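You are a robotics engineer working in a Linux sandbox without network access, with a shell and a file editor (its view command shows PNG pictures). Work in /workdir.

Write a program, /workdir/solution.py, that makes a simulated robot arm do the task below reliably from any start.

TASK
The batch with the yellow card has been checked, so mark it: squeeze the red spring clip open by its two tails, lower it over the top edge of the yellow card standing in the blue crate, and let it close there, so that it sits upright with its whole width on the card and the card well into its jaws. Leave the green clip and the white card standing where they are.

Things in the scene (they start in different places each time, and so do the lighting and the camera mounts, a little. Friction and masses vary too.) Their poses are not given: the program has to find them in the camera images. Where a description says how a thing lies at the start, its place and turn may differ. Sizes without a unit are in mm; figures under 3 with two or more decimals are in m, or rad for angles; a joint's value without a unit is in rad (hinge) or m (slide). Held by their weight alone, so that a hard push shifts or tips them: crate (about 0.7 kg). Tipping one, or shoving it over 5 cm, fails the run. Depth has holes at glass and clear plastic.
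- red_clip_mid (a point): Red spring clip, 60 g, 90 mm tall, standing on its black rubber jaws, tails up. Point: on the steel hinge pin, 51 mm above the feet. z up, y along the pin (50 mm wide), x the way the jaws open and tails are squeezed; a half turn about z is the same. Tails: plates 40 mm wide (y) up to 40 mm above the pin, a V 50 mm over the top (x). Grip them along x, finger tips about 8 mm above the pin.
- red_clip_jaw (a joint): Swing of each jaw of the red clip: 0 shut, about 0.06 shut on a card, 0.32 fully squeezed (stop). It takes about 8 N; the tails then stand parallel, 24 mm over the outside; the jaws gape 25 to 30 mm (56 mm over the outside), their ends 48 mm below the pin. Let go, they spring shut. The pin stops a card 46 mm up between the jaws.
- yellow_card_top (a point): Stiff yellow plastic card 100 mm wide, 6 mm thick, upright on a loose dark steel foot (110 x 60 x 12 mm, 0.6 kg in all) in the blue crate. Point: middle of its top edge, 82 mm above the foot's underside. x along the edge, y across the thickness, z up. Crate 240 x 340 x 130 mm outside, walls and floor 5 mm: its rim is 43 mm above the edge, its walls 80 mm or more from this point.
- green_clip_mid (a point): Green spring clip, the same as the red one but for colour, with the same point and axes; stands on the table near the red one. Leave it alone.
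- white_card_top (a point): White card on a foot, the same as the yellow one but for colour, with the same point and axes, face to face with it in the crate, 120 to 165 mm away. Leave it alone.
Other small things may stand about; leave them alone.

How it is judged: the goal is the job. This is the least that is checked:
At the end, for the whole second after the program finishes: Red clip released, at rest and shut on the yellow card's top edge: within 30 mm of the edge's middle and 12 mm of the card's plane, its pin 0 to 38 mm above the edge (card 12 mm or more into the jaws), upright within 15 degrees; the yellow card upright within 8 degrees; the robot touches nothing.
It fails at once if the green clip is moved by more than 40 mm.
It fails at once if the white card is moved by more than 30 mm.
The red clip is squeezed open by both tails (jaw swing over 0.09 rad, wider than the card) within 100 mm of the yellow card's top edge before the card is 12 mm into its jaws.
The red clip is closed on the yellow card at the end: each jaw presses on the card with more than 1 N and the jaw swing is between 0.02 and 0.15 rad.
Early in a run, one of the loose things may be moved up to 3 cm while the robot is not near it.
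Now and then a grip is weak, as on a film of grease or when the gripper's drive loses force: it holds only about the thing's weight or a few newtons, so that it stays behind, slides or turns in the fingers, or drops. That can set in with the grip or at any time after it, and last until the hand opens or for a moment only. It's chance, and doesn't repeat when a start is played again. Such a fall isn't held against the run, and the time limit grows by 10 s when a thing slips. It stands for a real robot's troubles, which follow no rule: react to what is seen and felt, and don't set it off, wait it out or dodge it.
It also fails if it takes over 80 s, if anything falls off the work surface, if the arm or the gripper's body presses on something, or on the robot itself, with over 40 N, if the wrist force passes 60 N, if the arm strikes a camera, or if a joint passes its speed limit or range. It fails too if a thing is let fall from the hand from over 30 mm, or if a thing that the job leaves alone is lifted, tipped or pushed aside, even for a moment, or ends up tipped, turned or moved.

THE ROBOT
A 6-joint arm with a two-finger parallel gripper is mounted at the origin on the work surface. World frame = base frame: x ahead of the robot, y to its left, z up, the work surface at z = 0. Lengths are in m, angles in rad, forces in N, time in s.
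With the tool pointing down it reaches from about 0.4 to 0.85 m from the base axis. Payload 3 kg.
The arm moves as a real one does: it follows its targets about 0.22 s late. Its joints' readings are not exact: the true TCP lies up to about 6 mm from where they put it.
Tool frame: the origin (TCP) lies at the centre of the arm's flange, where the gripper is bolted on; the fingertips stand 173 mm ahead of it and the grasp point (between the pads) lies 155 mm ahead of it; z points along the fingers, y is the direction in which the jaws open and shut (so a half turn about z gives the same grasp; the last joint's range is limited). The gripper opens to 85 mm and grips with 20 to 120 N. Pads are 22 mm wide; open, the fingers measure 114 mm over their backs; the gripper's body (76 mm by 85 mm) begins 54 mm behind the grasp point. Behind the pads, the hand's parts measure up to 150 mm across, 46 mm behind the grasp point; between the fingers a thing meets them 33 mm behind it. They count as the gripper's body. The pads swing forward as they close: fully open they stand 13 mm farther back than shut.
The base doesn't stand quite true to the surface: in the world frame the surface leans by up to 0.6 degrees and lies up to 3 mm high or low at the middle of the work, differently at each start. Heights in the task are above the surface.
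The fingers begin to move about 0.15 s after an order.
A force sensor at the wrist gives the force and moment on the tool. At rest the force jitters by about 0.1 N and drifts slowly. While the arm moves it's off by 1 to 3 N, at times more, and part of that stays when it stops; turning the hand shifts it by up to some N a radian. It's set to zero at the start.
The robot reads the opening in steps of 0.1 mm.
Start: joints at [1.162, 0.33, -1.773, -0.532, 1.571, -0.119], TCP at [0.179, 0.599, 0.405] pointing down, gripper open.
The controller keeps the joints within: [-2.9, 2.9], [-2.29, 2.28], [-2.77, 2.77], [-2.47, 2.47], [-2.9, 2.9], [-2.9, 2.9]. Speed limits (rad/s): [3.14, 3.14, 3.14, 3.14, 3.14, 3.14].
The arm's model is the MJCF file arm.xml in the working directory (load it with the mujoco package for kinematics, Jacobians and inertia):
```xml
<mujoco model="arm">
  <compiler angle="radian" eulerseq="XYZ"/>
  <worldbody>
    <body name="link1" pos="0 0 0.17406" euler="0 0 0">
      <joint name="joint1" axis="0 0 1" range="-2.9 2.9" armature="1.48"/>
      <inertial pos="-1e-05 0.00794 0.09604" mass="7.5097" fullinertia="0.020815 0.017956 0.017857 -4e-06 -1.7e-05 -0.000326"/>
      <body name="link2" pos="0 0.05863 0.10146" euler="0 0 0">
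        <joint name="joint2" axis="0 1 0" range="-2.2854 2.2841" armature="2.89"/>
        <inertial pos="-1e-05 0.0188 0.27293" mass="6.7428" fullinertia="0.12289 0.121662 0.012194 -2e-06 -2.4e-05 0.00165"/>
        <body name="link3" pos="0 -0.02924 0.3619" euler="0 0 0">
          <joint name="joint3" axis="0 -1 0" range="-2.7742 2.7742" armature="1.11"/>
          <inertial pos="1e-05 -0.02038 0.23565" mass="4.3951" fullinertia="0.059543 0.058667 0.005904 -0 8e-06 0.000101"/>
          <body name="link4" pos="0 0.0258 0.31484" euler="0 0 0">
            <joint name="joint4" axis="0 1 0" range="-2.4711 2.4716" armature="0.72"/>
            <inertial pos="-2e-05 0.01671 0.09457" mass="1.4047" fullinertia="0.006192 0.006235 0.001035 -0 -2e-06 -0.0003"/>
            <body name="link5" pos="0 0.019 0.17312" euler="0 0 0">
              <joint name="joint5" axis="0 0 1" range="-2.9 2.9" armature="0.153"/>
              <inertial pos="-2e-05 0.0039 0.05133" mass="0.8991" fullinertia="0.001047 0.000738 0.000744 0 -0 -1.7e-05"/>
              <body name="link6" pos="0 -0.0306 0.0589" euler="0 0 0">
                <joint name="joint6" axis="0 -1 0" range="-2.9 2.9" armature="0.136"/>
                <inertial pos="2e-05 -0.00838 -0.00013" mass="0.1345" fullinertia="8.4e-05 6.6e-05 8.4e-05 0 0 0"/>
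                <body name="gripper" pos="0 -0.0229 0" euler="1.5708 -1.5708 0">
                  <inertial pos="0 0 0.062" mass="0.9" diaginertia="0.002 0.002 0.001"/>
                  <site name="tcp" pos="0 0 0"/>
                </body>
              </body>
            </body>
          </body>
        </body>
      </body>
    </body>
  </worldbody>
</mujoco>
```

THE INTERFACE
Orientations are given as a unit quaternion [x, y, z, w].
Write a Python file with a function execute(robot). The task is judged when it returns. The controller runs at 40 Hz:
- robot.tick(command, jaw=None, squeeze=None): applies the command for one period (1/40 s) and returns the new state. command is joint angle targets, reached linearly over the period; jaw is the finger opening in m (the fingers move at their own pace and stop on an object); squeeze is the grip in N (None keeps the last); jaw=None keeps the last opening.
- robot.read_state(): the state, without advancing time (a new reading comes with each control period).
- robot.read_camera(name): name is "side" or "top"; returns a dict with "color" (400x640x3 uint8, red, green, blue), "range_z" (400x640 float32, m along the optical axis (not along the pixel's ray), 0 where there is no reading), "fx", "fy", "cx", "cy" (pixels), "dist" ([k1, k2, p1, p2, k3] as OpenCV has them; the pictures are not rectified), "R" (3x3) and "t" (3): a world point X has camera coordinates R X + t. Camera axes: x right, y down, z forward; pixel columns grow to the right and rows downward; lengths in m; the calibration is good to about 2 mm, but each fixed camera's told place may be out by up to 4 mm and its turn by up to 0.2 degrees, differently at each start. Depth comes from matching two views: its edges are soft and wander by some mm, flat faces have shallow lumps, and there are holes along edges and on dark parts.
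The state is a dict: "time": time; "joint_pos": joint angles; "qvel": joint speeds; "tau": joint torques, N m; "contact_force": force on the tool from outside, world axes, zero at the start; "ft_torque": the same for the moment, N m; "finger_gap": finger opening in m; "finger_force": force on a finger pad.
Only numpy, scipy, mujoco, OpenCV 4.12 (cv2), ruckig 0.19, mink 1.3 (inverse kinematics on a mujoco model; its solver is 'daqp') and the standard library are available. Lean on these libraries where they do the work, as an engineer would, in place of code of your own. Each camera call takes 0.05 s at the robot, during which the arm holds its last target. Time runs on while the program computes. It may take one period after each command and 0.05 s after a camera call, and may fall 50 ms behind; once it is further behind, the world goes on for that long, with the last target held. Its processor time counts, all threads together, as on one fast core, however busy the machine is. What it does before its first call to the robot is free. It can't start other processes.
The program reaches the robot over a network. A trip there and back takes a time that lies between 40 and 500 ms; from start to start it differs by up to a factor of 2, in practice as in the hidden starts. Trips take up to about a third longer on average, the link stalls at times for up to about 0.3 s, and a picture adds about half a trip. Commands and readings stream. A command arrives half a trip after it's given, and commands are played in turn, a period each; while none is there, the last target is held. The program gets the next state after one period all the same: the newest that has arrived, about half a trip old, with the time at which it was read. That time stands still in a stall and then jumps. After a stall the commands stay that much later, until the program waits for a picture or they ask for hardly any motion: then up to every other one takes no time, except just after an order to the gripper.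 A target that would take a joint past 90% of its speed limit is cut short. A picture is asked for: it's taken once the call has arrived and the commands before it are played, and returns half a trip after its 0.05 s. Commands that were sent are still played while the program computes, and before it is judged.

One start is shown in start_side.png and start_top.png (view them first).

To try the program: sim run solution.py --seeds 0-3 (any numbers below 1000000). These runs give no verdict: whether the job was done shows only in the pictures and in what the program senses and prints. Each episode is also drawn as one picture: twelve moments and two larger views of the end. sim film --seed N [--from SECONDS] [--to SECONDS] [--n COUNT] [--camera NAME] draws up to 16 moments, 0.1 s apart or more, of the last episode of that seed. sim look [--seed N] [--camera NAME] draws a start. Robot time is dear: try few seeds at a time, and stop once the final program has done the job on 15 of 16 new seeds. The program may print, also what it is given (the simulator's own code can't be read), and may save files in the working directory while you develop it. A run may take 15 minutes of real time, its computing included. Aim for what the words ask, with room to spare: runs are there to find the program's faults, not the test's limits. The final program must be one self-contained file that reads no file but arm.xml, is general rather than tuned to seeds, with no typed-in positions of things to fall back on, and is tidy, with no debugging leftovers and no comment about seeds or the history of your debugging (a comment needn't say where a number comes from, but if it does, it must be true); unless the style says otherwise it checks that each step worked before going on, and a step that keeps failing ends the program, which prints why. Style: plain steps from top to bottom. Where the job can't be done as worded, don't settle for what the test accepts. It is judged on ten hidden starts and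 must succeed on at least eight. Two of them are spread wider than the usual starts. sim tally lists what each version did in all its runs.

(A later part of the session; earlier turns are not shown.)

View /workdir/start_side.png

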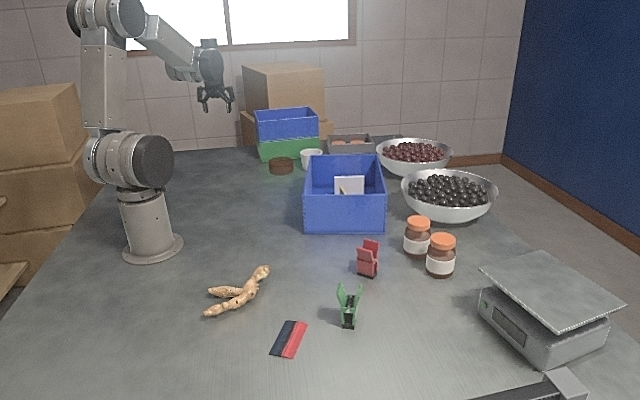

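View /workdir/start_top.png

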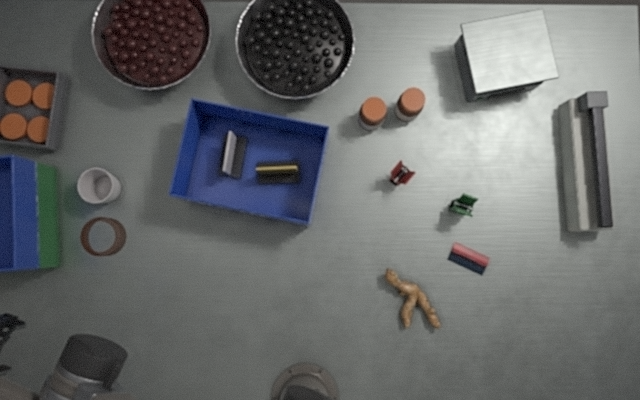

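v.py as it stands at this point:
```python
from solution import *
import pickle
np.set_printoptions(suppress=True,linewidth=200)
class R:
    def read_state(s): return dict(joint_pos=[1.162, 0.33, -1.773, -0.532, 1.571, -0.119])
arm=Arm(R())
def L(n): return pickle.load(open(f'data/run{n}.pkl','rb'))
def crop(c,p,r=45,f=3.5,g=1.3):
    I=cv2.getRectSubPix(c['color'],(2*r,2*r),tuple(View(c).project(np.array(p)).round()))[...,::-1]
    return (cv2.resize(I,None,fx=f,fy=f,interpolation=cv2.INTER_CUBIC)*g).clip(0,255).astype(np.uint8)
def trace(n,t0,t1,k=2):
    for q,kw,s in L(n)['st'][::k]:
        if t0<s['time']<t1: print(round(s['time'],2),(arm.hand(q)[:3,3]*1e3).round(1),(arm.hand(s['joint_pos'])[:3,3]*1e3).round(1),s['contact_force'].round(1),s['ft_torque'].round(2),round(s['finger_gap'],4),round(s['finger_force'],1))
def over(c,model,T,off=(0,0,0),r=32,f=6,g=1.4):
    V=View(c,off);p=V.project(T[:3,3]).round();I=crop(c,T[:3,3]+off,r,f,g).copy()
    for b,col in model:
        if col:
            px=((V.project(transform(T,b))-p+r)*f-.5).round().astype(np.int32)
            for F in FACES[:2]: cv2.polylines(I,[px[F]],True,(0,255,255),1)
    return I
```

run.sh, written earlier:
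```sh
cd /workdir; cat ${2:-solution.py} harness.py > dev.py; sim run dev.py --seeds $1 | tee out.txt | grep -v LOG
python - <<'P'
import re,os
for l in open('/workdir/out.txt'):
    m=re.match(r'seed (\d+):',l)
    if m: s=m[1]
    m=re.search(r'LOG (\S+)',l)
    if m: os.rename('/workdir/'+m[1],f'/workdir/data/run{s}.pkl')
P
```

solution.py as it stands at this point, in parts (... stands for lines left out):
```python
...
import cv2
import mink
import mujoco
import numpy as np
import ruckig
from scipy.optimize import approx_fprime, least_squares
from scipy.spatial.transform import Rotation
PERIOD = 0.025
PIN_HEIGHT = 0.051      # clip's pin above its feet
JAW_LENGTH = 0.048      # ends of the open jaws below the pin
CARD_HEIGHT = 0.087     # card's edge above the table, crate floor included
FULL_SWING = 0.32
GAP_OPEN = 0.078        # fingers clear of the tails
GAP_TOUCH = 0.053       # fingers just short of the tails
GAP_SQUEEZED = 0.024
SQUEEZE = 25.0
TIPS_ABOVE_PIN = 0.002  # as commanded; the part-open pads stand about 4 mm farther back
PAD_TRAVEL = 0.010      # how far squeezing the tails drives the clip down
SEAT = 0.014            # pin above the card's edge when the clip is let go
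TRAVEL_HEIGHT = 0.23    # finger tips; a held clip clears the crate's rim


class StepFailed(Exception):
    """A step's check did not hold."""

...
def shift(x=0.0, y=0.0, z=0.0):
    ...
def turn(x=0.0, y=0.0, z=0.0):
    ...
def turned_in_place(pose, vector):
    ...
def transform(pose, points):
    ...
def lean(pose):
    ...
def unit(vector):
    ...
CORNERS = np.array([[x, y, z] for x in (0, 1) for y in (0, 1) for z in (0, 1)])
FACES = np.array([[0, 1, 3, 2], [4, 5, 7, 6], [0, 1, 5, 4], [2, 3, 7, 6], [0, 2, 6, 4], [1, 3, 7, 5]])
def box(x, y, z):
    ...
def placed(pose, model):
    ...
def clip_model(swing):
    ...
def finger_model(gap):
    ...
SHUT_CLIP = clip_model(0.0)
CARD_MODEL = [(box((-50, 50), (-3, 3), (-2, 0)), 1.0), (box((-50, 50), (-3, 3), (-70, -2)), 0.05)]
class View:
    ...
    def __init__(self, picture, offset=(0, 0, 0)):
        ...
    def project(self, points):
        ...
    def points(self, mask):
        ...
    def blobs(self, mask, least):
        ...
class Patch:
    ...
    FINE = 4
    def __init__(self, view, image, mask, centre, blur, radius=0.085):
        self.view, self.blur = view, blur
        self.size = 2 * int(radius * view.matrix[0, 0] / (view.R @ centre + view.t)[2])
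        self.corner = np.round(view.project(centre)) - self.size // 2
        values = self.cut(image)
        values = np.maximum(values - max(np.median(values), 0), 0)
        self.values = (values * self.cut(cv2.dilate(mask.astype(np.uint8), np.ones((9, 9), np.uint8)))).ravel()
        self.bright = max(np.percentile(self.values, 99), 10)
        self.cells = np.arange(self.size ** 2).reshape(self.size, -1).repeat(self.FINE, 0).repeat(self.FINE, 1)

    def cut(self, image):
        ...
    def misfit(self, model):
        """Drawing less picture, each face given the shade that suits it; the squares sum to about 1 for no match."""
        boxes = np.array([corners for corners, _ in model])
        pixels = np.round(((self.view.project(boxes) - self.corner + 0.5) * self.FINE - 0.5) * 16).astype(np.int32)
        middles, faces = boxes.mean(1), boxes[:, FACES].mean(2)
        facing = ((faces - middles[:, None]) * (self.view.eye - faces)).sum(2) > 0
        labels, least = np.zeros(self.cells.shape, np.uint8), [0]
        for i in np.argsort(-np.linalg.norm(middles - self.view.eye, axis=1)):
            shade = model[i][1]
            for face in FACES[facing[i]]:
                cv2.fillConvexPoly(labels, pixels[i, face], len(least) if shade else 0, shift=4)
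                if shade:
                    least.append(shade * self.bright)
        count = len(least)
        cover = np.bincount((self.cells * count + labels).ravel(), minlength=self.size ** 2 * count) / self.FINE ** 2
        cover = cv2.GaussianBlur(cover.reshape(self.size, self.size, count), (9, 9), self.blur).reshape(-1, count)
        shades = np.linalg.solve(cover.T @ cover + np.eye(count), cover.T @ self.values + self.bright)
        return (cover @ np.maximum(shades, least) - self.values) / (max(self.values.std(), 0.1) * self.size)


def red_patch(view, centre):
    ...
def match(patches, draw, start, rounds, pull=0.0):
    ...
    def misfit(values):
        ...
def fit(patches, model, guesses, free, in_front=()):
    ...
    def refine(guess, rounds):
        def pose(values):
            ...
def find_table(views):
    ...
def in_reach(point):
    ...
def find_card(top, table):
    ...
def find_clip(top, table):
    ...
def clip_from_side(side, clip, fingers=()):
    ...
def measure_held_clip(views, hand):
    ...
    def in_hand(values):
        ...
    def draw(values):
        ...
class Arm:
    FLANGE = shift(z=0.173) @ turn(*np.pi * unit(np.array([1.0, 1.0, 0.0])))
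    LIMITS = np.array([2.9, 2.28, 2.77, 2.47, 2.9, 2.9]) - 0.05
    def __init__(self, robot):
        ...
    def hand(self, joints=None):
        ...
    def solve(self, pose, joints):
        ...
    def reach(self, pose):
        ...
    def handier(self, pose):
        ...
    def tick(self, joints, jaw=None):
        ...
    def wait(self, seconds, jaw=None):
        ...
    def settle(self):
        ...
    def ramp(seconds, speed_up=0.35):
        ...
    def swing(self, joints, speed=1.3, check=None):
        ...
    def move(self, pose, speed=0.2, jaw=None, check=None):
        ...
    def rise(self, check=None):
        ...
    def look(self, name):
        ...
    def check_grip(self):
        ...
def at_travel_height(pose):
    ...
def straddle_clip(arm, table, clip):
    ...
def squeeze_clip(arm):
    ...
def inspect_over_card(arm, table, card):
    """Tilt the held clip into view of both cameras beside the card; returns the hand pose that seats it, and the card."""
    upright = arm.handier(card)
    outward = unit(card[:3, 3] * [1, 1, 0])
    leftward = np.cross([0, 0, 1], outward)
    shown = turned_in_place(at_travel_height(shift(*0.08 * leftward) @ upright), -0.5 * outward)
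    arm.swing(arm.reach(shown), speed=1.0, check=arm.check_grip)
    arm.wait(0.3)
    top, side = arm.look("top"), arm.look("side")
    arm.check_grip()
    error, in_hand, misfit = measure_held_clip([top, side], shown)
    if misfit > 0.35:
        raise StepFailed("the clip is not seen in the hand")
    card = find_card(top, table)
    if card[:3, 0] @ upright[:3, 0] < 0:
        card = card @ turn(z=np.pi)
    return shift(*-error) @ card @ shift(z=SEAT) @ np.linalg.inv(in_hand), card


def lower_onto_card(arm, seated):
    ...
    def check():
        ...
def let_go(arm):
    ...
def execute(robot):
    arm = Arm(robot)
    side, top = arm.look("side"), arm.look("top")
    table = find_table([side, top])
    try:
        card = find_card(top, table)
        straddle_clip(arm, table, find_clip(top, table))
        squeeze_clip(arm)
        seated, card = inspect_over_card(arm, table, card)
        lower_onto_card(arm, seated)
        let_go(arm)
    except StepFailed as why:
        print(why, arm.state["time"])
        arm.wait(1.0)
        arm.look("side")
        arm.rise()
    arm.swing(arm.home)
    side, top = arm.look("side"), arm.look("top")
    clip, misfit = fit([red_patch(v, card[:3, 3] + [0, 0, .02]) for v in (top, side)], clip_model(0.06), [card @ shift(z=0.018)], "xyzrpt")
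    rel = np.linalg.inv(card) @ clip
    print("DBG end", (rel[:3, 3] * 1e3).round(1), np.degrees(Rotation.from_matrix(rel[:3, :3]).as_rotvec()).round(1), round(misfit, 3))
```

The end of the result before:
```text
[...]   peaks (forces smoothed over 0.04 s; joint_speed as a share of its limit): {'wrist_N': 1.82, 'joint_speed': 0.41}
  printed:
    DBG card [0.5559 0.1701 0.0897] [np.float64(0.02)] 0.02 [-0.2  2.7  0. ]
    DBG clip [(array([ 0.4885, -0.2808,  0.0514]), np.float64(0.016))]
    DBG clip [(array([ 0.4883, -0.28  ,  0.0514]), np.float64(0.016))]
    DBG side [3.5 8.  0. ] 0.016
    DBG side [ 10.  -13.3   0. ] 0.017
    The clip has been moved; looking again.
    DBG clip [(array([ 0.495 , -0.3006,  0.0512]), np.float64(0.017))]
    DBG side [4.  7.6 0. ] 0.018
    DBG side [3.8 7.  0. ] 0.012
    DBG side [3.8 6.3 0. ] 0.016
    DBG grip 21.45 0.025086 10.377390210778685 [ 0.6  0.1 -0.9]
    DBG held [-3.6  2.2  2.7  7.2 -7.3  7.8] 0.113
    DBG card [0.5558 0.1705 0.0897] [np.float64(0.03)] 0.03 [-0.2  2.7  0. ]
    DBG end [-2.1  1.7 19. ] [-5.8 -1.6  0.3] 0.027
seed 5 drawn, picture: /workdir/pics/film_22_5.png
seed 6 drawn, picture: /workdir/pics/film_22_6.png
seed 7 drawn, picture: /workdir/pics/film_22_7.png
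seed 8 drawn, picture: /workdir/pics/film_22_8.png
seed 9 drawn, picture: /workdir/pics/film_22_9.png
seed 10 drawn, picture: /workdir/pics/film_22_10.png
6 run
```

```bash
cd /workdir; python - <<'E'
from v import *
rows=[[],[],[],[]]
for n in range(5,11):
    P=L(n)['pics'];tb=find_table([View(P[0][1]),View(P[1][1])]);card=find_card(View(P[1][1]),tb)
    for j in (0,1): 
        _,c,s,q=P[-4+j]; rows[j].append(crop(c,arm.hand(q)[:3,3]-[0,0,.01],26,5))
        rows[2+j].append(crop(P[-1-j][1],card[:3,3]+[0,0,.02],26,5))
cv2.imwrite('z.png',np.vstack([np.hstack(r) for r in rows]))
trace(6,19.5,22,4);print();trace(6,30,37,5)
E
```

View /workdir/z.png

```text
DBG card [0.5087 0.108  0.0898] [np.float64(0.06)] 0.02 [4.  1.3 0. ]
DBG card [0.587  0.1073 0.0865] [np.float64(0.03)] 0.03 [0.7 3.3 0. ]
DBG card [0.485  0.3227 0.0918] [np.float64(0.05)] 0.03 [3.1 2.3 0. ]
DBG card [0.4395 0.139  0.0864] [np.float64(0.04)] 0.01 [-0.8  0.1  0. ]
DBG card [0.5189 0.207  0.0862] [np.float64(0.06)] 0.03 [2.8 2.  0. ]
DBG card [0.5559 0.1701 0.0897] [np.float64(0.02)] 0.02 [-0.2  2.7  0. ]
19.62 [ 558.3 -221.5   57. ] [ 558.4 -221.5   52.6] [ 0.2 -0.1  0.4] [-0.03 -0.01  0.02] 0.0723 0.0
19.7 [ 558.3 -221.5   58.4] [ 558.3 -221.5   52.6] [ 0.1 -0.1  0.3] [-0.03  0.01  0.01] 0.0617 0.0
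19.8 [ 558.3 -221.5   59.8] [ 558.3 -221.5   52.6] [ 0.3 -0.3  0.2] [-0.06  0.01 -0.  ] 0.053 0.1
19.9 [ 558.3 -221.5   61.2] [ 558.3 -221.5   52.6] [ 0.1 -0.3  0.4] [-0.05 -0.01 -0.  ] 0.053 0.1
20.03 [ 558.3 -221.5   62.6] [ 558.3 -221.5   52.6] [ 0.4 -0.3  0.6] [-0.06  0.01  0.01] 0.0529 0.1
20.13 [ 558.3 -221.5   64. ] [ 558.3 -221.5   52.6] [ 0.2 -0.2  0.2] [-0.04 -0.02  0.  ] 0.0525 0.0
20.15 [ 558.3 -221.5   65.2] [ 558.3 -221.5   52.6] [ 0.2 -0.1  0.4] [-0.05 -0.    0.  ] 0.0524 0.0
20.3 [ 558.3 -221.5   66.1] [ 558.2 -221.4   53.6] [ 0.2 -0.4 -0. ] [-0.05 -0.    0.01] 0.0507 0.0
20.42 [ 558.3 -221.5   66.5] [ 558.1 -221.4   56. ] [ 0.3  0.1 -0.5] [-0.02  0.    0.01] 0.0484 4.9
20.52 [ 558.3 -221.5   66.6] [ 558.1 -221.4   58. ] [-0.1 -0.2 -0.3] [-0.02  0.    0.01] 0.0457 5.1
20.62 [ 558.3 -221.5   66.6] [ 558.1 -221.4   59.4] [-0.  -0.3 -0.4] [-0.02  0.01 -0.  ] 0.0432 5.2
20.73 [ 558.3 -221.5   66.6] [ 558.1 -221.4   60.2] [ 0.1 -0.2 -0.4] [-0.02 -0.01  0.01] 0.0431 5.2
20.8 [ 558.3 -221.5   66.6] [ 558.1 -221.4   60.9] [ 0.2 -0.3 -0.7] [-0.01  0.    0.  ] 0.041 5.8
20.82 [ 558.3 -221.5   66.6] [ 558.1 -221.4   61.2] [ 0.1 -0.3 -0.4] [-0.02 -0.01  0.01] 0.0401 5.9
20.93 [ 558.3 -221.5   66.6] [ 558.  -221.3   62.3] [ 0.  -0.2 -0.6] [-0.02  0.01 -0.01] 0.0359 6.3
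21.11 [ 558.3 -221.5   66.6] [ 557.9 -221.3   64.4] [ 0.1 -0.5 -0.4] [-0.03  0.01  0.02] 0.0282 7.8
21.23 [ 558.3 -221.5   66.6] [ 557.8 -221.2   65.4] [ 0.1 -0.1 -0.6] [0.01 0.01 0.01] 0.0251 10.2
21.32 [ 558.3 -221.5   68.1] [ 557.7 -221.2   65.7] [ 0.3 -0.2 -0.6] [-0.01  0.    0.  ] 0.0243 10.4
21.42 [ 558.3 -221.5   74.5] [ 557.7 -221.2   65.9] [ 0.4  0.3 -0.7] [ 0.02 -0.03  0.  ] 0.0232 28.3
21.52 [ 558.3 -221.5   86.7] [ 557.7 -221.2   66. ] [ 0.2 -0.2 -0.6] [-0.02  0.    0.01] 0.0232 28.3
21.62 [ 558.3 -221.5  104.2] [ 557.7 -221.2   66. ] [ 0.2 -0.2 -0.5] [-0.02  0.01 -0.  ] 0.0232 28.3
21.73 [ 558.3 -221.5  124.1] [ 557.7 -221.2   66. ] [ 0.2 -0.1 -0.4] [-0.03  0.    0.01] 0.0232 28.3
21.82 [ 558.3 -221.5  144.1] [ 557.7 -221.2   66.1] [ 0.3 -0.2 -0.6] [-0.03 -0.02  0.02] 0.0232 28.3
21.93 [ 558.3 -221.5  164.1] [ 557.7 -221.2   66.1] [ 0.1 -0.1 -0.6] [-0.   -0.02  0.  ] 0.0232 28.3

30.07 [588.1 104.6 153.4] [588.1 104.6 156.7] [-0.   0.3 -0.4] [-0.12  0.03  0.  ] 0.0232 28.3
30.2 [588.1 104.6 150.9] [588.1 104.6 156.7] [-0.   0.3 -0.5] [-0.12  0.03  0.01] 0.0232 28.3
30.34 [588.1 104.6 148.4] [588.1 104.6 156.7] [ 0.   0.2 -0.2] [-0.13  0.03  0.01] 0.0232 28.3
30.46 [588.1 104.6 145.9] [588.1 104.6 156.6] [ 0.1  0.3 -0.3] [-0.14  0.03  0.01] 0.0232 28.3
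30.6 [588.1 104.6 143.4] [588.1 104.6 156.2] [-0.2  0.2 -0.3] [-0.13  0.02  0.  ] 0.0232 28.3
30.72 [588.1 104.6 140.9] [588.1 104.6 155.4] [-0.1  0.3 -0.9] [-0.14  0.03  0.  ] 0.0232 28.3
30.81 [588.1 104.6 138.4] [588.1 104.6 154.1] [ 0.   0.2 -0.5] [-0.14  0.03  0.02] 0.0232 28.3
30.95 [588.1 104.6 135.9] [588.1 104.6 151.7] [-0.1 -0.2 -0.4] [-0.15  0.04 -0.  ] 0.0232 28.3
31.03 [588.1 104.6 133.4] [588.1 104.6 150.1] [ 0.   0.1 -0.4] [-0.12  0.02  0.01] 0.0232 28.3
31.14 [588.1 104.6 130.9] [588.1 104.6 148.1] [-0.1 -0.2 -0.8] [-0.11  0.04 -0.01] 0.0232 28.3
31.32 [588.1 104.6 128.4] [588.1 104.6 145.6] [-0.4  0.3 -0.3] [-0.13  0.04  0.  ] 0.0232 28.3
31.42 [588.1 104.6 125.9] [588.1 104.6 143.8] [-0.2  0.2 -0.5] [-0.12  0.05  0.  ] 0.0232 28.3
31.57 [588.1 104.6 123.4] [588.1 104.6 140.8] [-0.4 -0.2 -0.8] [-0.12  0.04 -0.  ] 0.0232 28.3
31.71 [588.1 104.6 120.9] [588.1 104.6 138.2] [-0.2  0.2 -0.6] [-0.12  0.03  0.02] 0.0232 28.3
31.83 [588.1 104.6 118.4] [588.1 104.6 135.7] [-0.2  0.1 -0.7] [-0.14  0.03  0.01] 0.0232 28.3
31.85 [588.1 104.6 116.3] [588.1 104.6 135.3] [-0.1  0.1 -0.6] [-0.12  0.02  0.01] 0.0232 28.3
31.98 [588.1 104.6 115.1] [588.1 104.6 132.8] [-0.3  0.2 -0.5] [-0.13  0.02 -0.  ] 0.0232 28.3
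32.23 [588.1 104.6 114.7] [588.1 104.6 127.8] [-0.1  0.1 -0.3] [-0.15  0.01  0.  ] 0.0232 28.3
32.33 [588.1 104.6 114.7] [588.1 104.6 125.8] [-0.2 -0.2  0. ] [-0.13  0.02  0.01] 0.0232 28.3
32.45 [588.1 104.6 114.7] [588.1 104.6 123.3] [-0.1  0.4 -0.1] [-0.12  0.03 -0.01] 0.0232 28.3
32.56 [588.1 104.6 114.7] [588.1 104.6 121.2] [ 0.   0.2 -0.4] [-0.13  0.02  0.  ] 0.0232 28.3
32.71 [588.1 104.6 114.7] [588.1 104.6 118.3] [-0.2  0.  -0.9] [-0.13  0.03 -0.  ] 0.0232 28.3
32.83 [588.1 104.6 114.7] [588.1 104.6 116.5] [-0.   0.7 -0.5] [-0.14  0.04 -0.  ] 0.0232 28.3
32.97 [588.1 104.6 114.7] [588.1 104.6 115.3] [ 0.1  0.3 -0.5] [-0.11  0.05  0.02] 0.0232 28.3
33.09 [588.1 104.6 114.6] [588.1 104.6 114.9] [ 0.1  0.2 -0.5] [-0.13  0.04 -0.01] 0.0232 28.3
33.13 [588.1 104.6 114.4] [588.1 104.6 114.8] [-0.1  0.3 -0.6] [-0.11  0.03 -0.01] 0.0232 28.3
33.26 [588.1 104.6 114. ] [588.1 104.6 114.7] [-0.   0.4 -0.5] [-0.14  0.01  0.01] 0.0232 28.3
33.42 [588.1 104.6 113.4] [588.1 104.6 114.7] [-0.1  0.2 -0.5] [-0.12  0.03  0.01] 0.0232 28.3
33.59 [588.1 104.6 112.7] [588.1 104.6 114.7] [-0.1  0.2 -0.5] [-0.12  0.03  0.03] 0.0232 28.3
33.71 [588.1 104.6 112.1] [588.1 104.6 114.7] [-0.   0.3 -0.5] [-0.13  0.03  0.01] 0.024 10.4
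33.77 [588.1 104.6 111.5] [588.1 104.6 114.7] [ 0.   0.4 -0.5] [-0.13  0.05 -0.  ] 0.0242 9.9
33.89 [588.1 104.6 111. ] [588.1 104.6 114.6] [ 0.1  0.2 -0.4] [-0.13  0.04 -0.01] 0.0253 6.9
34.08 [588.1 104.6 110.7] [588.1 104.6 114.1] [-0.   0.2 -0.4] [-0.13  0.02  0.01] 0.0294 6.0
34.19 [588.1 104.6 110.7] [588.1 104.6 113.6] [ 0.   0.2 -0.4] [-0.13  0.01  0.02] 0.0333 5.9
34.31 [588.1 104.6 110.7] [588.1 104.6 113.1] [ 0.1  0.1 -0.6] [-0.12  0.02  0.02] 0.0377 5.4
34.47 [588.1 104.6 110.7] [588.1 104.6 112.3] [ 0.8  0.2 -0.8] [-0.17 -0.13  0.01] 0.0433 4.6
34.58 [588.1 104.6 110.7] [588.1 104.6 111.8] [0.2 0.3 0.3] [-0.1   0.04 -0.  ] 0.0476 0.0
34.71 [588.1 104.6 110.7] [588.1 104.6 111.3] [-0.   0.3  0.2] [-0.1   0.03  0.  ] 0.051 0.0
34.85 [588.1 104.6 110.7] [588.1 104.6 110.9] [-0.1  0.2  0.2] [-0.09  0.04  0.01] 0.0528 0.0
34.94 [588.1 104.6 111.4] [588.1 104.6 110.8] [-0.1  0.2  0. ] [-0.1   0.04 -0.01] 0.053 0.0
35.08 [588.1 104.6 118.6] [588.1 104.6 110.7] [-0.2  0.1  0.2] [-0.11  0.04  0.01] 0.0649 0.0
35.19 [588.1 104.6 134.7] [588.1 104.6 110.7] [-0.2  0.2  0.3] [-0.09  0.03 -0.  ] 0.068 0.0
35.29 [588.1 104.6 158.2] [588.1 104.6 110.7] [-0.1  0.1  0.1] [-0.11  0.02 -0.  ] 0.068 0.0
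35.48 [588.1 104.6 183.2] [588.1 104.6 110.7] [-0.1  0.2  0.1] [-0.12  0.02  0.  ] 0.068 0.0
35.59 [588.1 104.6 206.6] [588.1 104.6 110.7] [-0.1  0.2  0. ] [-0.1   0.03 -0.  ] 0.068 0.0
35.73 [588.1 104.6 222.4] [588.1 104.6 110.7] [-0.1  0.2  0.2] [-0.1   0.03  0.  ] 0.068 0.0
35.84 [588.1 104.6 229.3] [587.1 104.6 112.2] [-0.1 -0.1 -0.8] [-0.12  0.02  0.  ] 0.068 0.0
35.97 [588.1 104.7 230. ] [584.7 104.6 121.8] [-0.1  0.4 -1. ] [-0.1   0.05  0.01] 0.068 0.0
36.04 [587.1 111.8 230. ] [585.1 104.6 132.3] [-0.7 -0.4 -0.4] [-0.09  0.04  0.01] 0.068 0.0
36.23 [581.9 141.9 229.9] [585.9 104.6 164.4] [0.  0.3 1. ] [-0.09  0.04 -0.  ] 0.068 0.0
36.34 [568.3 196.4 229.9] [586.2 104.6 185.8] [ 0.5 -0.1 -0.4] [-0.11  0.02  0.01] 0.068 0.0
36.4 [539.9 272.3 229.9] [586.3 104.7 195.4] [-0.3 -0.1 -0.5] [-0.1   0.02  0.02] 0.068 0.0
36.4 [495.3 353.5 229.9] [586.3 104.7 195.4] [-0.3 -0.1 -0.5] [-0.1   0.02  0.02] 0.068 0.0
36.67 [438.3 427.6 230.1] [586.7 104.6 222.4] [-0.1 -0.4  0.4] [-0.1   0.02  0.  ] 0.068 0.0
36.82 [370.1 492.5 230.3] [587.4 105.5 227. ] [-0.  -1.5 -0. ] [-0.19  0.02 -0.  ] 0.068 0.0
36.94 [295.9 544.5 230.6] [586.3 116.  228.7] [-0.8  0.2  0.4] [-0.16  0.03 -0.01] 0.068 0.0
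```

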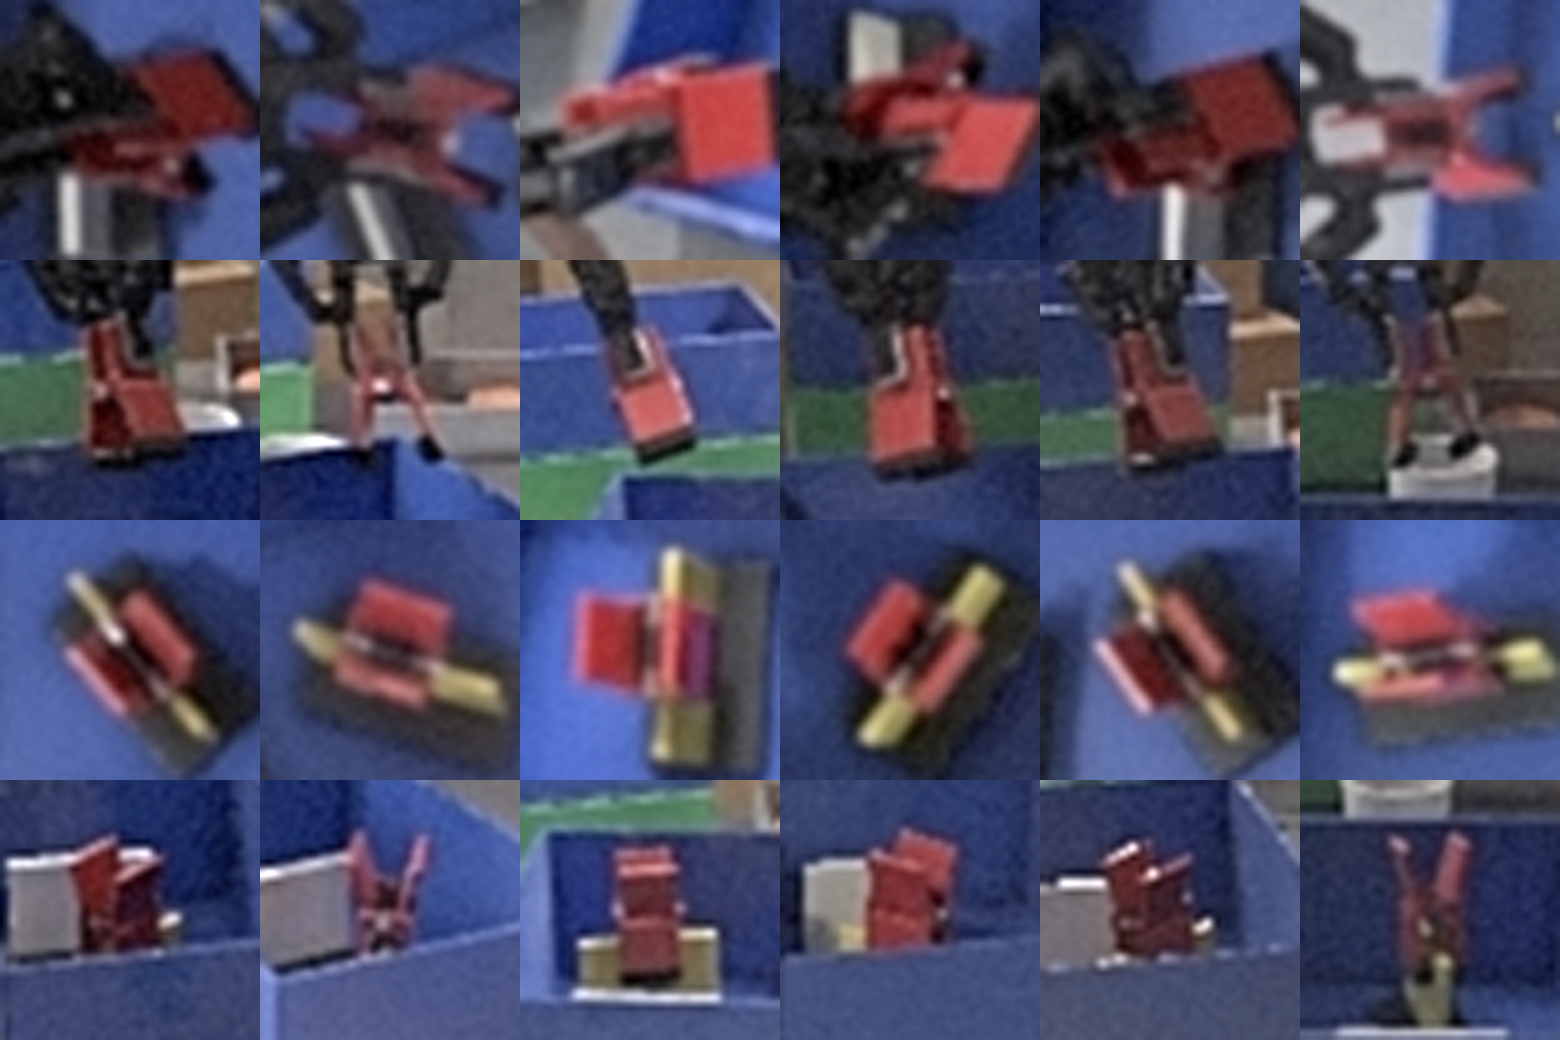

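```bash
cd /workdir; python - <<'E'
s=open('solution.py').read()
s=s.replace("""        self.size = 2 * int(radius * view.matrix[0, 0] / (view.R @ centre + view.t)[2])
""","""        distance = (view.R @ centre + view.t)[2]
        self.size = 2 * int(radius * view.matrix[0, 0] / distance)
""").replace("""        self.bright = max(""","""        depth = self.cut(view.depth)
        hidden = ((depth > 0) & (depth < distance - 0.07)).astype(np.uint8)
        self.shown = cv2.dilate(cv2.erode(hidden, None), None, iterations=4).ravel() == 0
        self.bright = max(""").replace("""        shades = np.linalg.solve(cover.T @ cover + np.eye(count), cover.T @ self.values + self.bright)
        return (cover @ np.maximum(shades, least) - self.values) /""","""        cover, values = cover[self.shown], self.values[self.shown]
        shades = np.linalg.solve(cover.T @ cover + np.eye(count), cover.T @ values + self.bright)
        return (cover @ np.maximum(shades, least) - values) /""")
s=s.replace("""    shown = turned_in_place(at_travel_height(shift(*0.08 * leftward) @ upright), -0.5 * outward)
""","""    face_on = shift(*card[:3, 3] + 0.1 * leftward) @ turn(z=np.arctan2(leftward[1], leftward[0]))
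    if face_on[:3, 0] @ arm.hand()[:3, 0] < 0:
        face_on = face_on @ turn(z=np.pi)
    upright = card if card[:3, 0] @ face_on[:3, 0] > 0 else card @ turn(z=np.pi)
    shown = turned_in_place(at_travel_height(face_on), -0.5 * outward)
""").replace("    upright = arm.handier(card)\n","")
open('solution.py','w').write(s)
E
cat > t6.py <<'E'
from v import *
import solution,sys
solution.print=lambda *a:None
for n in map(int,sys.argv[1:]):
    P=L(n)['pics']; side,top=View(P[0][1]),View(P[1][1]);tb=find_table([side,top]);c=find_clip(top,tb);b=clip_from_side(side,c);o=b-c[:3,3];ray=unit(b-side.eye);o-=ray*(o@ray)
    card=find_card(top,tb);top,side=View(P[-1][1]),View(P[-2][1],o)
    for fr in("xyzrpt","xyzr"):
      clip, misfit = fit([red_patch(v, card[:3, 3] + [0, 0, .02]) for v in (top, side)], clip_model(0.06), [card @ shift(z=0.018)], fr,placed(card,[(b,0) for b,_ in CARD_MODEL][:0]))
      rel = np.linalg.inv(card) @ clip
      print(n,fr,(rel[:3, 3] * 1e3).round(1), np.degrees(Rotation.from_matrix(rel[:3, :3]).as_rotvec()).round(1), round(misfit, 3))
    print('   ',arm.hand(P[0][2]['joint_pos'])[2,3].round(2),np.degrees(arm.hand(L(n)['st'][-120][0])[2,:2]).round(1),[ (round(arm.hand(q)[0,3],3)) for q in [P[2][3]]], arm.reach(arm.hand(P[-4][3])).round(2))
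E
python t6.py 5 6 7 8 9 10; python - <<'E'
from v import *
for a in (-.8,0,.3): print(arm.hand(np.r_[a,arm.home[1:5],0])[:3,:2].T.round(2))
E
```

```text
5 xyzrpt [-0.7 -5.7 19.9] [ 5.6  1.  -0.5] 0.027
5 xyzr [-0.6 -5.8 20.2] [ 5.8 -0.  -0. ] 0.028
    0.23 [-0.   3.8] [np.float64(0.637)] [ 0.42  0.16 -2.01 -0.48  1.08 -0.25]
6 xyzrpt [-0.8 -0.8 19.7] [ 7.2  0.5 -1.6] 0.046
6 xyzr [-0.6 -0.8 18.6] [ 6.8  0.  -0. ] 0.047
    0.23 [-0.   8.8] [np.float64(0.577)] [ 0.37  0.34 -1.78 -0.45  1.08 -0.9 ]
7 xyzrpt [ 0.7  0.4 20.3] [ 1.9 -2.9 -5.8] 0.028
7 xyzr [ 0.5  0.1 21. ] [ 0.3 -0.  -0. ] 0.035
    0.23 [0.  0.7] [np.float64(0.577)] [ 0.78  0.31 -1.82 -0.46  1.08  0.77]
8 xyzrpt [ 2.3  1.2 20.8] [-3.1  3.2  2. ] 0.018
8 xyzr [ 3.8  1.4 21.3] [-2.6  0.   0. ] 0.021
    0.23 [ 0.  -3.3] [np.float64(0.493)] [ 0.55  0.01 -2.17 -0.48  1.09  1.16]
9 xyzrpt [-1.4 -3.  19.2] [ 6.7 -3.6 -2.7] 0.025
9 xyzr [-0.6 -3.8 20.4] [ 5.9 -0.  -0. ] 0.029
    0.23 [-0.   6.5] [np.float64(0.547)] [ 0.58  0.25 -1.9  -0.47  1.08 -0.  ]
10 xyzrpt [-1.9  1.3 19.5] [-5.  -1.8  0.5] 0.028
10 xyzr [-2.1  1.7 19.1] [-7.1  0.  -0. ] 0.029
    0.23 [ -0.  -11.2] [np.float64(0.562)] [ 0.49  0.31 -1.83 -0.46  1.08 -1.14]
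[[-0.72 -0.7  -0.  ]
 [ 0.7  -0.72 -0.  ]]
[[-0. -1. -0.]
 [ 1. -0. -0.]]
[[ 0.3  -0.96 -0.  ]
 [ 0.96  0.3  -0.  ]]
```

```bash
cd /workdir; python - <<'E'
s=open('solution.py').read()
def between(a,b,new):
    global s
    i=s.index(a);j=s.index(b,i) if b else len(s); s=s[:i]+new+s[j:]
between("    face_on = shift","    shown = ","""    face_on = arm.handier(shift(*card[:3, 3] + 0.1 * leftward) @ turn(z=np.arctan2(leftward[1], leftward[0])))
""")
between("    card = find_card(top, table)\n    if card[:3, 0]","    return shift(*-error)","    card = arm.handier(find_card(top, table))\n")
s=s.replace("SEAT = 0.014","SEAT = 0.012")
s=s.replace("""        arm.wait(1.0)
        arm.look("side")
""","""        arm.wait(1.5)
        arm.look("side")
        print("DBG after", arm.state["finger_gap"], arm.state["finger_force"])
""")
s=s.replace('[card @ shift(z=0.018)], "xyzrpt")','[card @ shift(z=0.018)], "xyzr")')
open('solution.py','w').write(s)
E
bash run.sh 11-20 | grep -v -e "DBG card" -e "DBG clip" -e printed -e drawn
```

```text
seed 11: ran (40.1 s, 1.93 s of it while the program computed)
  peaks (forces smoothed over 0.04 s; joint_speed as a share of its limit): {'wrist_N': 1.96, 'joint_speed': 0.4}
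    DBG side [6.8 2.9 0. ] 0.009
    DBG side [-2.2 28.9  0. ] 0.011
    The clip has been moved; looking again.
    DBG side [6.4 3.3 0. ] 0.008
    DBG side [5.7 6.3 0. ] 0.019
    DBG side [4.6 4.9 0. ] 0.031
    DBG grip 20.6583 0.025086 10.077914880421304 [-0.3  0.1 -0.4]
    DBG held [-7.1  0.8 -0.4  7.4 -1.9  0.6] 0.044
    DBG end [-0.7 -1.3 17.5] [-1.  0. -0.] 0.018
seed 12: ran (39.07 s, 2.57 s of it while the program computed)
  peaks (forces smoothed over 0.04 s; joint_speed as a share of its limit): {'wrist_N': 2.58, 'joint_speed': 0.42}
    DBG side [13.3 -7.3  0. ] 0.006
    DBG side [0.5 1.  0. ] 0.012
    The clip has been moved; looking again.
    DBG side [0.4 1.1 0. ] 0.007
    DBG side [0.5 1.3 0. ] 0.009
    DBG side [-0.3  2.6  0. ] 0.086
    DBG grip 18.8833 0.024295 10.396548360586166 [-0.   0.2 -0.2]
    DBG held [-5.6  3.7 -0.2  7.1 -3.1  0.8] 0.039
    DBG end [ 2.4  0.9 13.7] [ 4.7  0.  -0. ] 0.049
seed 13: ran (30.74 s, 1.68 s of it while the program computed)
  peaks (forces smoothed over 0.04 s; joint_speed as a share of its limit): {'wrist_N': 2.08, 'joint_speed': 0.41}
    DBG side [-3.5 -2.2  0. ] 0.018
    DBG side [-3.4 -1.4  0. ] 0.018
    DBG side [-3.6 -3.2  0. ] 0.024
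    DBG grip 12.2167 0.024634 11.172186881303787 [ 0.7  0.3 -0.7]
    DBG held [ 1.5  0.7 -1.8  4.3  0.9  1.3] 0.025
    DBG end [-2.9 -1.2 16.7] [-1. -0.  0.] 0.031
seed 14: ran (41.38 s, 2.08 s of it while the program computed)
  peaks (forces smoothed over 0.04 s; joint_speed as a share of its limit): {'wrist_N': 1.9, 'joint_speed': 0.41}
    DBG side [-22.9   2.7   0. ] 0.079
    DBG side [-1.4 -3.2  0. ] 0.108
    The clip has been moved; looking again.
    DBG side [-1.  -0.8  0. ] 0.098
    DBG side [-1.2 -1.8  0. ] 0.102
    DBG side [0.1 1.9 0. ] 0.082
    DBG grip 21.2583 0.026555 8.663088959874585 [-0.1  0.2 -0.8]
    DBG held [-1.9  4.4 -3.1  6.4  1.8  0.8] 0.032
    DBG end [-1.5  0.2 17.4] [ 2.3  0.  -0. ] 0.017
seed 15: ran (39.4 s, 2.22 s of it while the program computed)
  peaks (forces smoothed over 0.04 s; joint_speed as a share of its limit): {'wrist_N': 1.73, 'joint_speed': 0.41}
    DBG side [ 0.1 -0.9  0. ] 0.028
    DBG side [19.5 13.9  0. ] 0.034
    The clip has been moved; looking again.
    DBG side [-0.1 -1.2  0. ] 0.025
    DBG side [0.2 0.  0. ] 0.029
    DBG side [ 0.1 -0.   0. ] 0.038
    DBG grip 20.15 0.02486 7.699166536331177 [ 0.1 -0.3 -0.5]
    DBG held [-1.2  2.2 -5.4  3.6 -0.5 -0.1] 0.047
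    DBG end [ 0.3 -2.5 18.3] [-2.2  0.  -0. ] 0.014
seed 16: ran (33.4 s, 1.65 s of it while the program computed)
  peaks (forces smoothed over 0.04 s; joint_speed as a share of its limit): {'wrist_N': 1.99, 'joint_speed': 0.41}
    DBG side [4.6 7.1 0. ] 0.006
    DBG side [4.9 6.9 0. ] 0.007
    DBG side [5.1 6.7 0. ] 0.036
    DBG grip 13.5167 0.024408 10.247354060411453 [-0.1  0.1 -0.6]
    DBG held [-4.9 -0.8 -3.8  3.7 -1.1  0.9] 0.04
    DBG end [-0.9  0.3 17. ] [-2.  0.  0.] 0.05
seed 17: ran (39.13 s, 2.04 s of it while the program computed)
  peaks (forces smoothed over 0.04 s; joint_speed as a share of its limit): {'wrist_N': 2.0, 'joint_speed': 0.43}
    DBG side [6.6 1.3 0. ] 0.015
    DBG side [  7.  -15.7   0. ] 0.01
    The clip has been moved; looking again.
    DBG side [6.5 1.1 0. ] 0.01
    DBG side [6.3 1.2 0. ] 0.01
    DBG side [6.7 0.4 0. ] 0.015
    DBG grip 19.2667 0.024746999999999998 10.283323377370834 [ 0.  -0.2 -0.5]
    DBG held [-5.6  3.8 -3.   7.2 -0.5  0.2] 0.034
    DBG end [-3.6  3.2 16.4] [ 0.9  0.  -0. ] 0.022
seed 18: ran (32.71 s, 1.75 s of it while the program computed)
  peaks (forces smoothed over 0.04 s; joint_speed as a share of its limit): {'wrist_N': 1.65, 'joint_speed': 0.41}
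    DBG side [ 2.1 19.5  0. ] 0.097
    DBG side [ 2.6 19.9  0. ] 0.121
    DBG side [ 2.8 21.   0. ] 0.111
    DBG grip 12.6833 0.024634 10.186720490455627 [ 0.   0.  -0.9]
    DBG held [  1.6   5.5 -10.4  -4.3   0.8  -1.4] 0.078
    DBG end [ 4.8  0.5 18.1] [0.5 0.  0. ] 0.016
seed 19: ran (42.4 s, 2.67 s of it while the program computed)
  peaks (forces smoothed over 0.04 s; joint_speed as a share of its limit): {'wrist_N': 1.97, 'joint_speed': 0.41}
    DBG side [-3.7  0.5  0. ] 0.011
    DBG side [14.8 12.2  0. ] 0.06
    The clip has been moved; looking again.
    DBG side [-3.1  0.5  0. ] 0.011
    DBG side [-3.   0.2  0. ] 0.022
    DBG side [-2.1  1.6  0. ] 0.053
    DBG grip 22.1917 0.025425 9.958824001369067 [ 0.4 -0.  -1. ]
    DBG held [ 3.   2.4 -1.  -5.   0.9 -0.9] 0.03
    DBG end [-1.6 -2.9 12.3] [2.6 0.  0. ] 0.019
seed 20: ran (12.15 s, 0.63 s of it while the program computed)
  peaks (forces smoothed over 0.04 s; joint_speed as a share of its limit): {'wrist_N': 2.18, 'joint_speed': 0.41}
    the red clip is not to be seen 4.7667
    DBG after 0.07797 0.0
    DBG end [-0.5  2.7 18.9] [-3.5 -0.  -0. ] 56.173
10 run
```

```bash
cd /workdir; grep -A6 "seed 20: ran" out.txt; python - <<'E'
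from v import *
t=[]
for n in(20,18,14):
    P=L(n)['pics'];tb=find_table([View(P[0][1]),View(P[1][1])]);c=find_clip(View(P[1][1]),tb)[:3,3]
    t.append(np.hstack([crop(P[k][1],c,50,4) for k in(1,2,3,4)]))
cv2.imwrite('z.png',np.vstack(t))
for n in range(11,20):
    S=[s for q,k,s in L(n)['st']]; g=np.array([s['finger_gap'] for s in S]); i=np.flatnonzero(g<.0235)[-1]; F=np.array([s['contact_force'] for s in S[i:i+45]])-S[i]['contact_force']; f=np.hypot(F[:,0],F[:,1])
    print(n,f.max().round(1),g[i:i+45][f>.6].round(3)[:1])
E
```

View /workdir/z.png

```text
seed 20: ran (12.15 s, 0.63 s of it while the program computed)
  peaks (forces smoothed over 0.04 s; joint_speed as a share of its limit): {'wrist_N': 2.18, 'joint_speed': 0.41}
  printed:
    DBG card [0.4726 0.0691 0.0874] [np.float64(0.03)] 0.01 [ 0.6 -1.2  0. ]
    DBG clip [(array([ 0.3742, -0.2688,  0.0541]), np.float64(0.021))]
    DBG clip [(array([ 0.373 , -0.2923,  0.0543]), np.float64(0.432))]
    the red clip is not to be seen 4.7667
DBG clip [(array([ 0.3742, -0.2688,  0.0541]), np.float64(0.021))]
DBG clip [(array([ 0.5385, -0.1001,  0.052 ]), np.float64(0.011))]
DBG clip [(array([ 0.6387, -0.2871,  0.0526]), np.float64(0.023))]
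11 1.5 [0.041]
12 1.7 [0.04]
13 1.7 [0.038]
14 1.5 [0.041]
15 1.2 [0.044]
16 1.0 [0.034]
17 1.6 [0.036]
18 1.4 [0.034]
19 1.1 [0.034]
```

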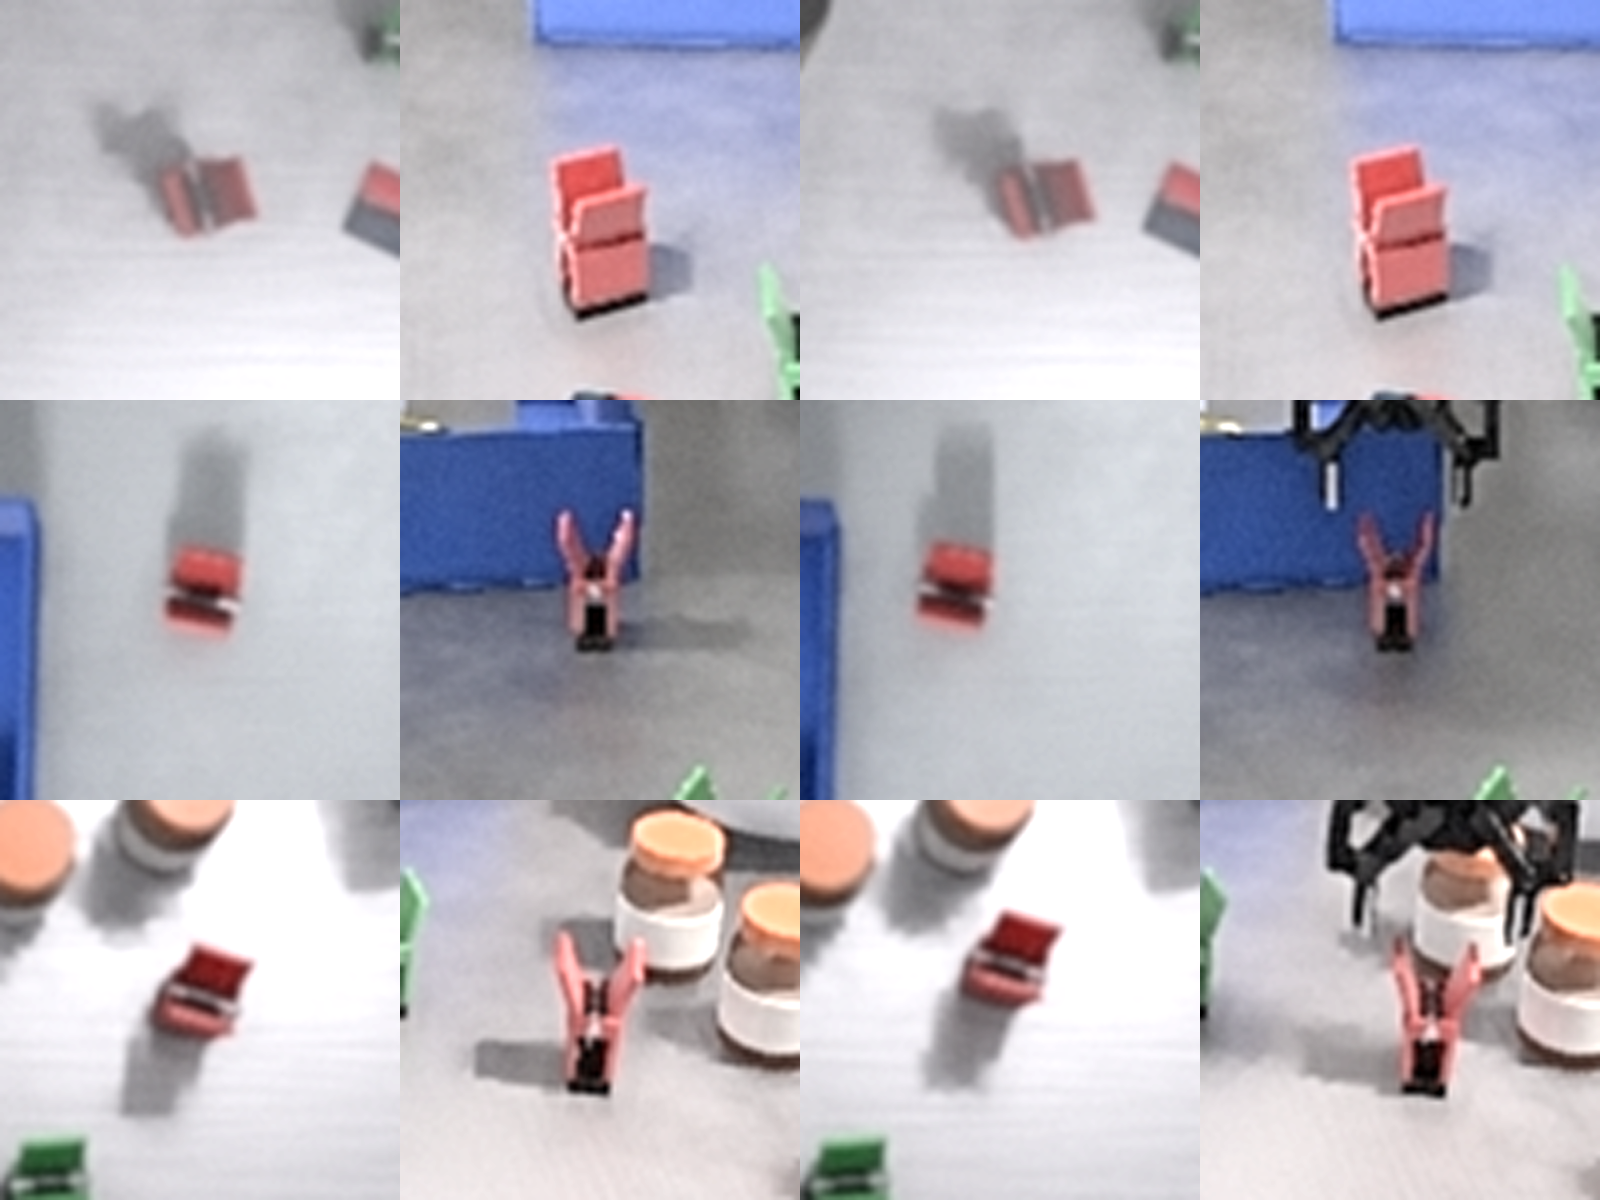

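```bash
cd /workdir; cat > t7.py <<'E'
from v import *
import solution,sys
solution.print=lambda *a:None
def green(c):
    c=dict(c);V=View(c);r,g,b=cv2.split(V.rgb);V.redness=g-np.maximum(r,b);return V
def model(g):
    jaw=[(box((g[0],g[1]),(-g[2],g[2]),(g[3],g[4])),.25),(box((0,13),(-25,25),(-51,g[3])),0)]
    tail=[(box((g[5],g[6]),(-g[7],g[7]),(g[8],g[9])),.25)]
    lug=[(box((0,g[0]),(g[10]*s-1.5,g[10]*s+1.5),(g[11],g[12])),.25) for s in(-1,1)]
    h=jaw+lug+placed(turn(y=.32),tail);return h+placed(turn(z=np.pi),h)+[(box((-4,4),(-19,19),(-4,4)),0)]
G=np.array([8,13,24,-42,0,8,13,20,4,41,22,-5,3.])
D=[]
for n in range(5,21):
    P=L(n)['pics']; side,top=View(P[0][1]),View(P[1][1]);tb=find_table([side,top]);c=find_clip(top,tb);b=clip_from_side(side,c)
    gs,gt=green(P[0][1]),green(P[1][1]);pts=gt.points(gt.redness>8);pts=pts[(pts[:,1]<0)&(pts[:,2]>.03)&(pts[:,0]>.3)&(pts[:,0]<.72)&(pts[:,1]>-.55)];ce=np.median(pts,0);ce[2]=tb(ce)+.051
    g,m=fit([red_patch(gt,ce)],SHUT_CLIP,[shift(*ce)@turn(z=y) for y in np.arange(4)*.8],'xyt');gb=clip_from_side(gs,g)
    f=lambda c,b:((b-c[:3,3])*1e3)[:2].round(1).tolist()+[round(np.degrees(np.arcsin(abs(c[:3,0]@unit((c[:3,3]-side.eye)*[1,1,0])))))]
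    print(n,f(c,b),f(g,gb),round(m,3))
    D.append(([red_patch(top,c[:3,3]),red_patch(side,c[:3,3])],c,b-c[:3,3]))
def cost(G,show=False):
    M=model(G);t=0;o=[]
    for pa,c,d in D:
        a,m=fit(pa[:1],M,[c],'xyt');b,m2=fit(pa[1:],M,[shift(*d)@c],'xy');t+=m+m2;o.append((a,b))
        if show:print(((b-a)[:2,3]*1e3).round(1),round(m,3),round(m2,3))
    return t,o
for it in range(3):
    t,o=cost(G,it==0);print(t)
    F=lambda G:np.concatenate([p.misfit(placed(T,model(G))) for (pa,_,_),TT in zip(D,o) for p,T in zip(pa,TT)])
    G=least_squares(F,G,lambda x:approx_fprime(x,F,.7),method='lm',max_nfev=8,x_scale=1.).x;print(G.round(1))
print(cost(G,True)[0])
E
OMP_NUM_THREADS=1 python t7.py
```

```text
5 [-0.4, 2.1, 64] [1.3, -2.1, 10] 0.018
6 [0.7, 13.2, 62] [0.8, 9.0, 22] 0.023
7 [-1.5, 3.8, 43] [-1.3, 5.5, 0] 0.018
8 [0.8, 3.0, 88] [2.9, 0.7, 40] 0.016
9 [-6.9, 1.8, 7] [-5.5, -0.4, 15] 0.014
10 [3.4, 9.0, 23] [4.7, 2.9, 2] 0.016
11 [6.9, 3.1, 45] [6.0, 1.7, 28] 0.015
12 [0.0, 0.8, 64] [0.0, 0.0, 38] 0.017
13 [-3.4, -3.6, 36] [-3.7, -4.8, 2] 0.024
14 [-1.4, -1.0, 3] [-1.3, -8.6, 17] 0.025
15 [-0.1, -0.6, 30] [2.5, -2.6, 8] 0.164
16 [5.2, 7.3, 83] [7.2, 3.2, 34] 0.028
17 [6.0, 2.2, 48] [6.0, -0.1, 8] 0.01
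18 [-0.0, 7.5, 2] [1.5, 8.4, 20] 0.016
19 [-3.6, 0.2, 78] [-3.9, -2.3, 35] 0.022
20 [-1.6, -1.5, 72] [-1.5, -0.9, 6] 0.025
[-0.4  2.1] 0.016 0.019
[ 0.6 13. ] 0.01 0.005
[-1.5  3.8] 0.018 0.008
[0.7 2.9] 0.017 0.013
[-6.7  1.4] 0.012 0.029
[3.6 8.9] 0.01 0.01
[6.9 3.1] 0.02 0.008
[0.4 1. ] 0.027 0.005
[-3.4 -3.4] 0.013 0.016
[-1.4 -1. ] 0.024 0.028
[-0.  -0.8] 0.013 0.018
[5.2 7.3] 0.024 0.008
[6.4 2.6] 0.014 0.007
[0.6 8.7] 0.014 0.063
[-3.6  0.2] 0.07 0.011
[-1.5 -1.4] 0.015 0.008
0.5723821192307132
[  7.2  15.8  21.2 -39.2   1.7   7.5  13.6  18.8  11.2  40.2  19.6  -4.9   3.2]
0.3161042044589679
[  7.2  15.8  21.2 -39.2   1.7   7.5  13.6  18.8  11.2  40.2  19.6  -4.9   3.2]
0.3161042044589679
[  7.2  15.8  21.2 -39.2   1.7   7.5  13.6  18.8  11.2  40.2  19.6  -4.9   3.2]
[0.2 1.7] 0.005 0.014
[ 0.4 13.4] 0.005 0.006
[-1.6  4.3] 0.009 0.007
[0.8 2.9] 0.005 0.007
[-6.3  1.5] 0.004 0.021
[3.6 9.2] 0.004 0.008
[6.1 3.2] 0.008 0.005
[-1.1  0.7] 0.013 0.003
[-3.7 -3. ] 0.006 0.014
[-1.4 -1.9] 0.01 0.018
[-0.  -1.3] 0.005 0.014
[4.2 5.7] 0.01 0.004
[5.8 2.7] 0.01 0.008
[0.9 8.4] 0.004 0.039
[-3.3  0.2] 0.038 0.005
[-0.9 -1.5] 0.006 0.004
0.3161042044589679
```

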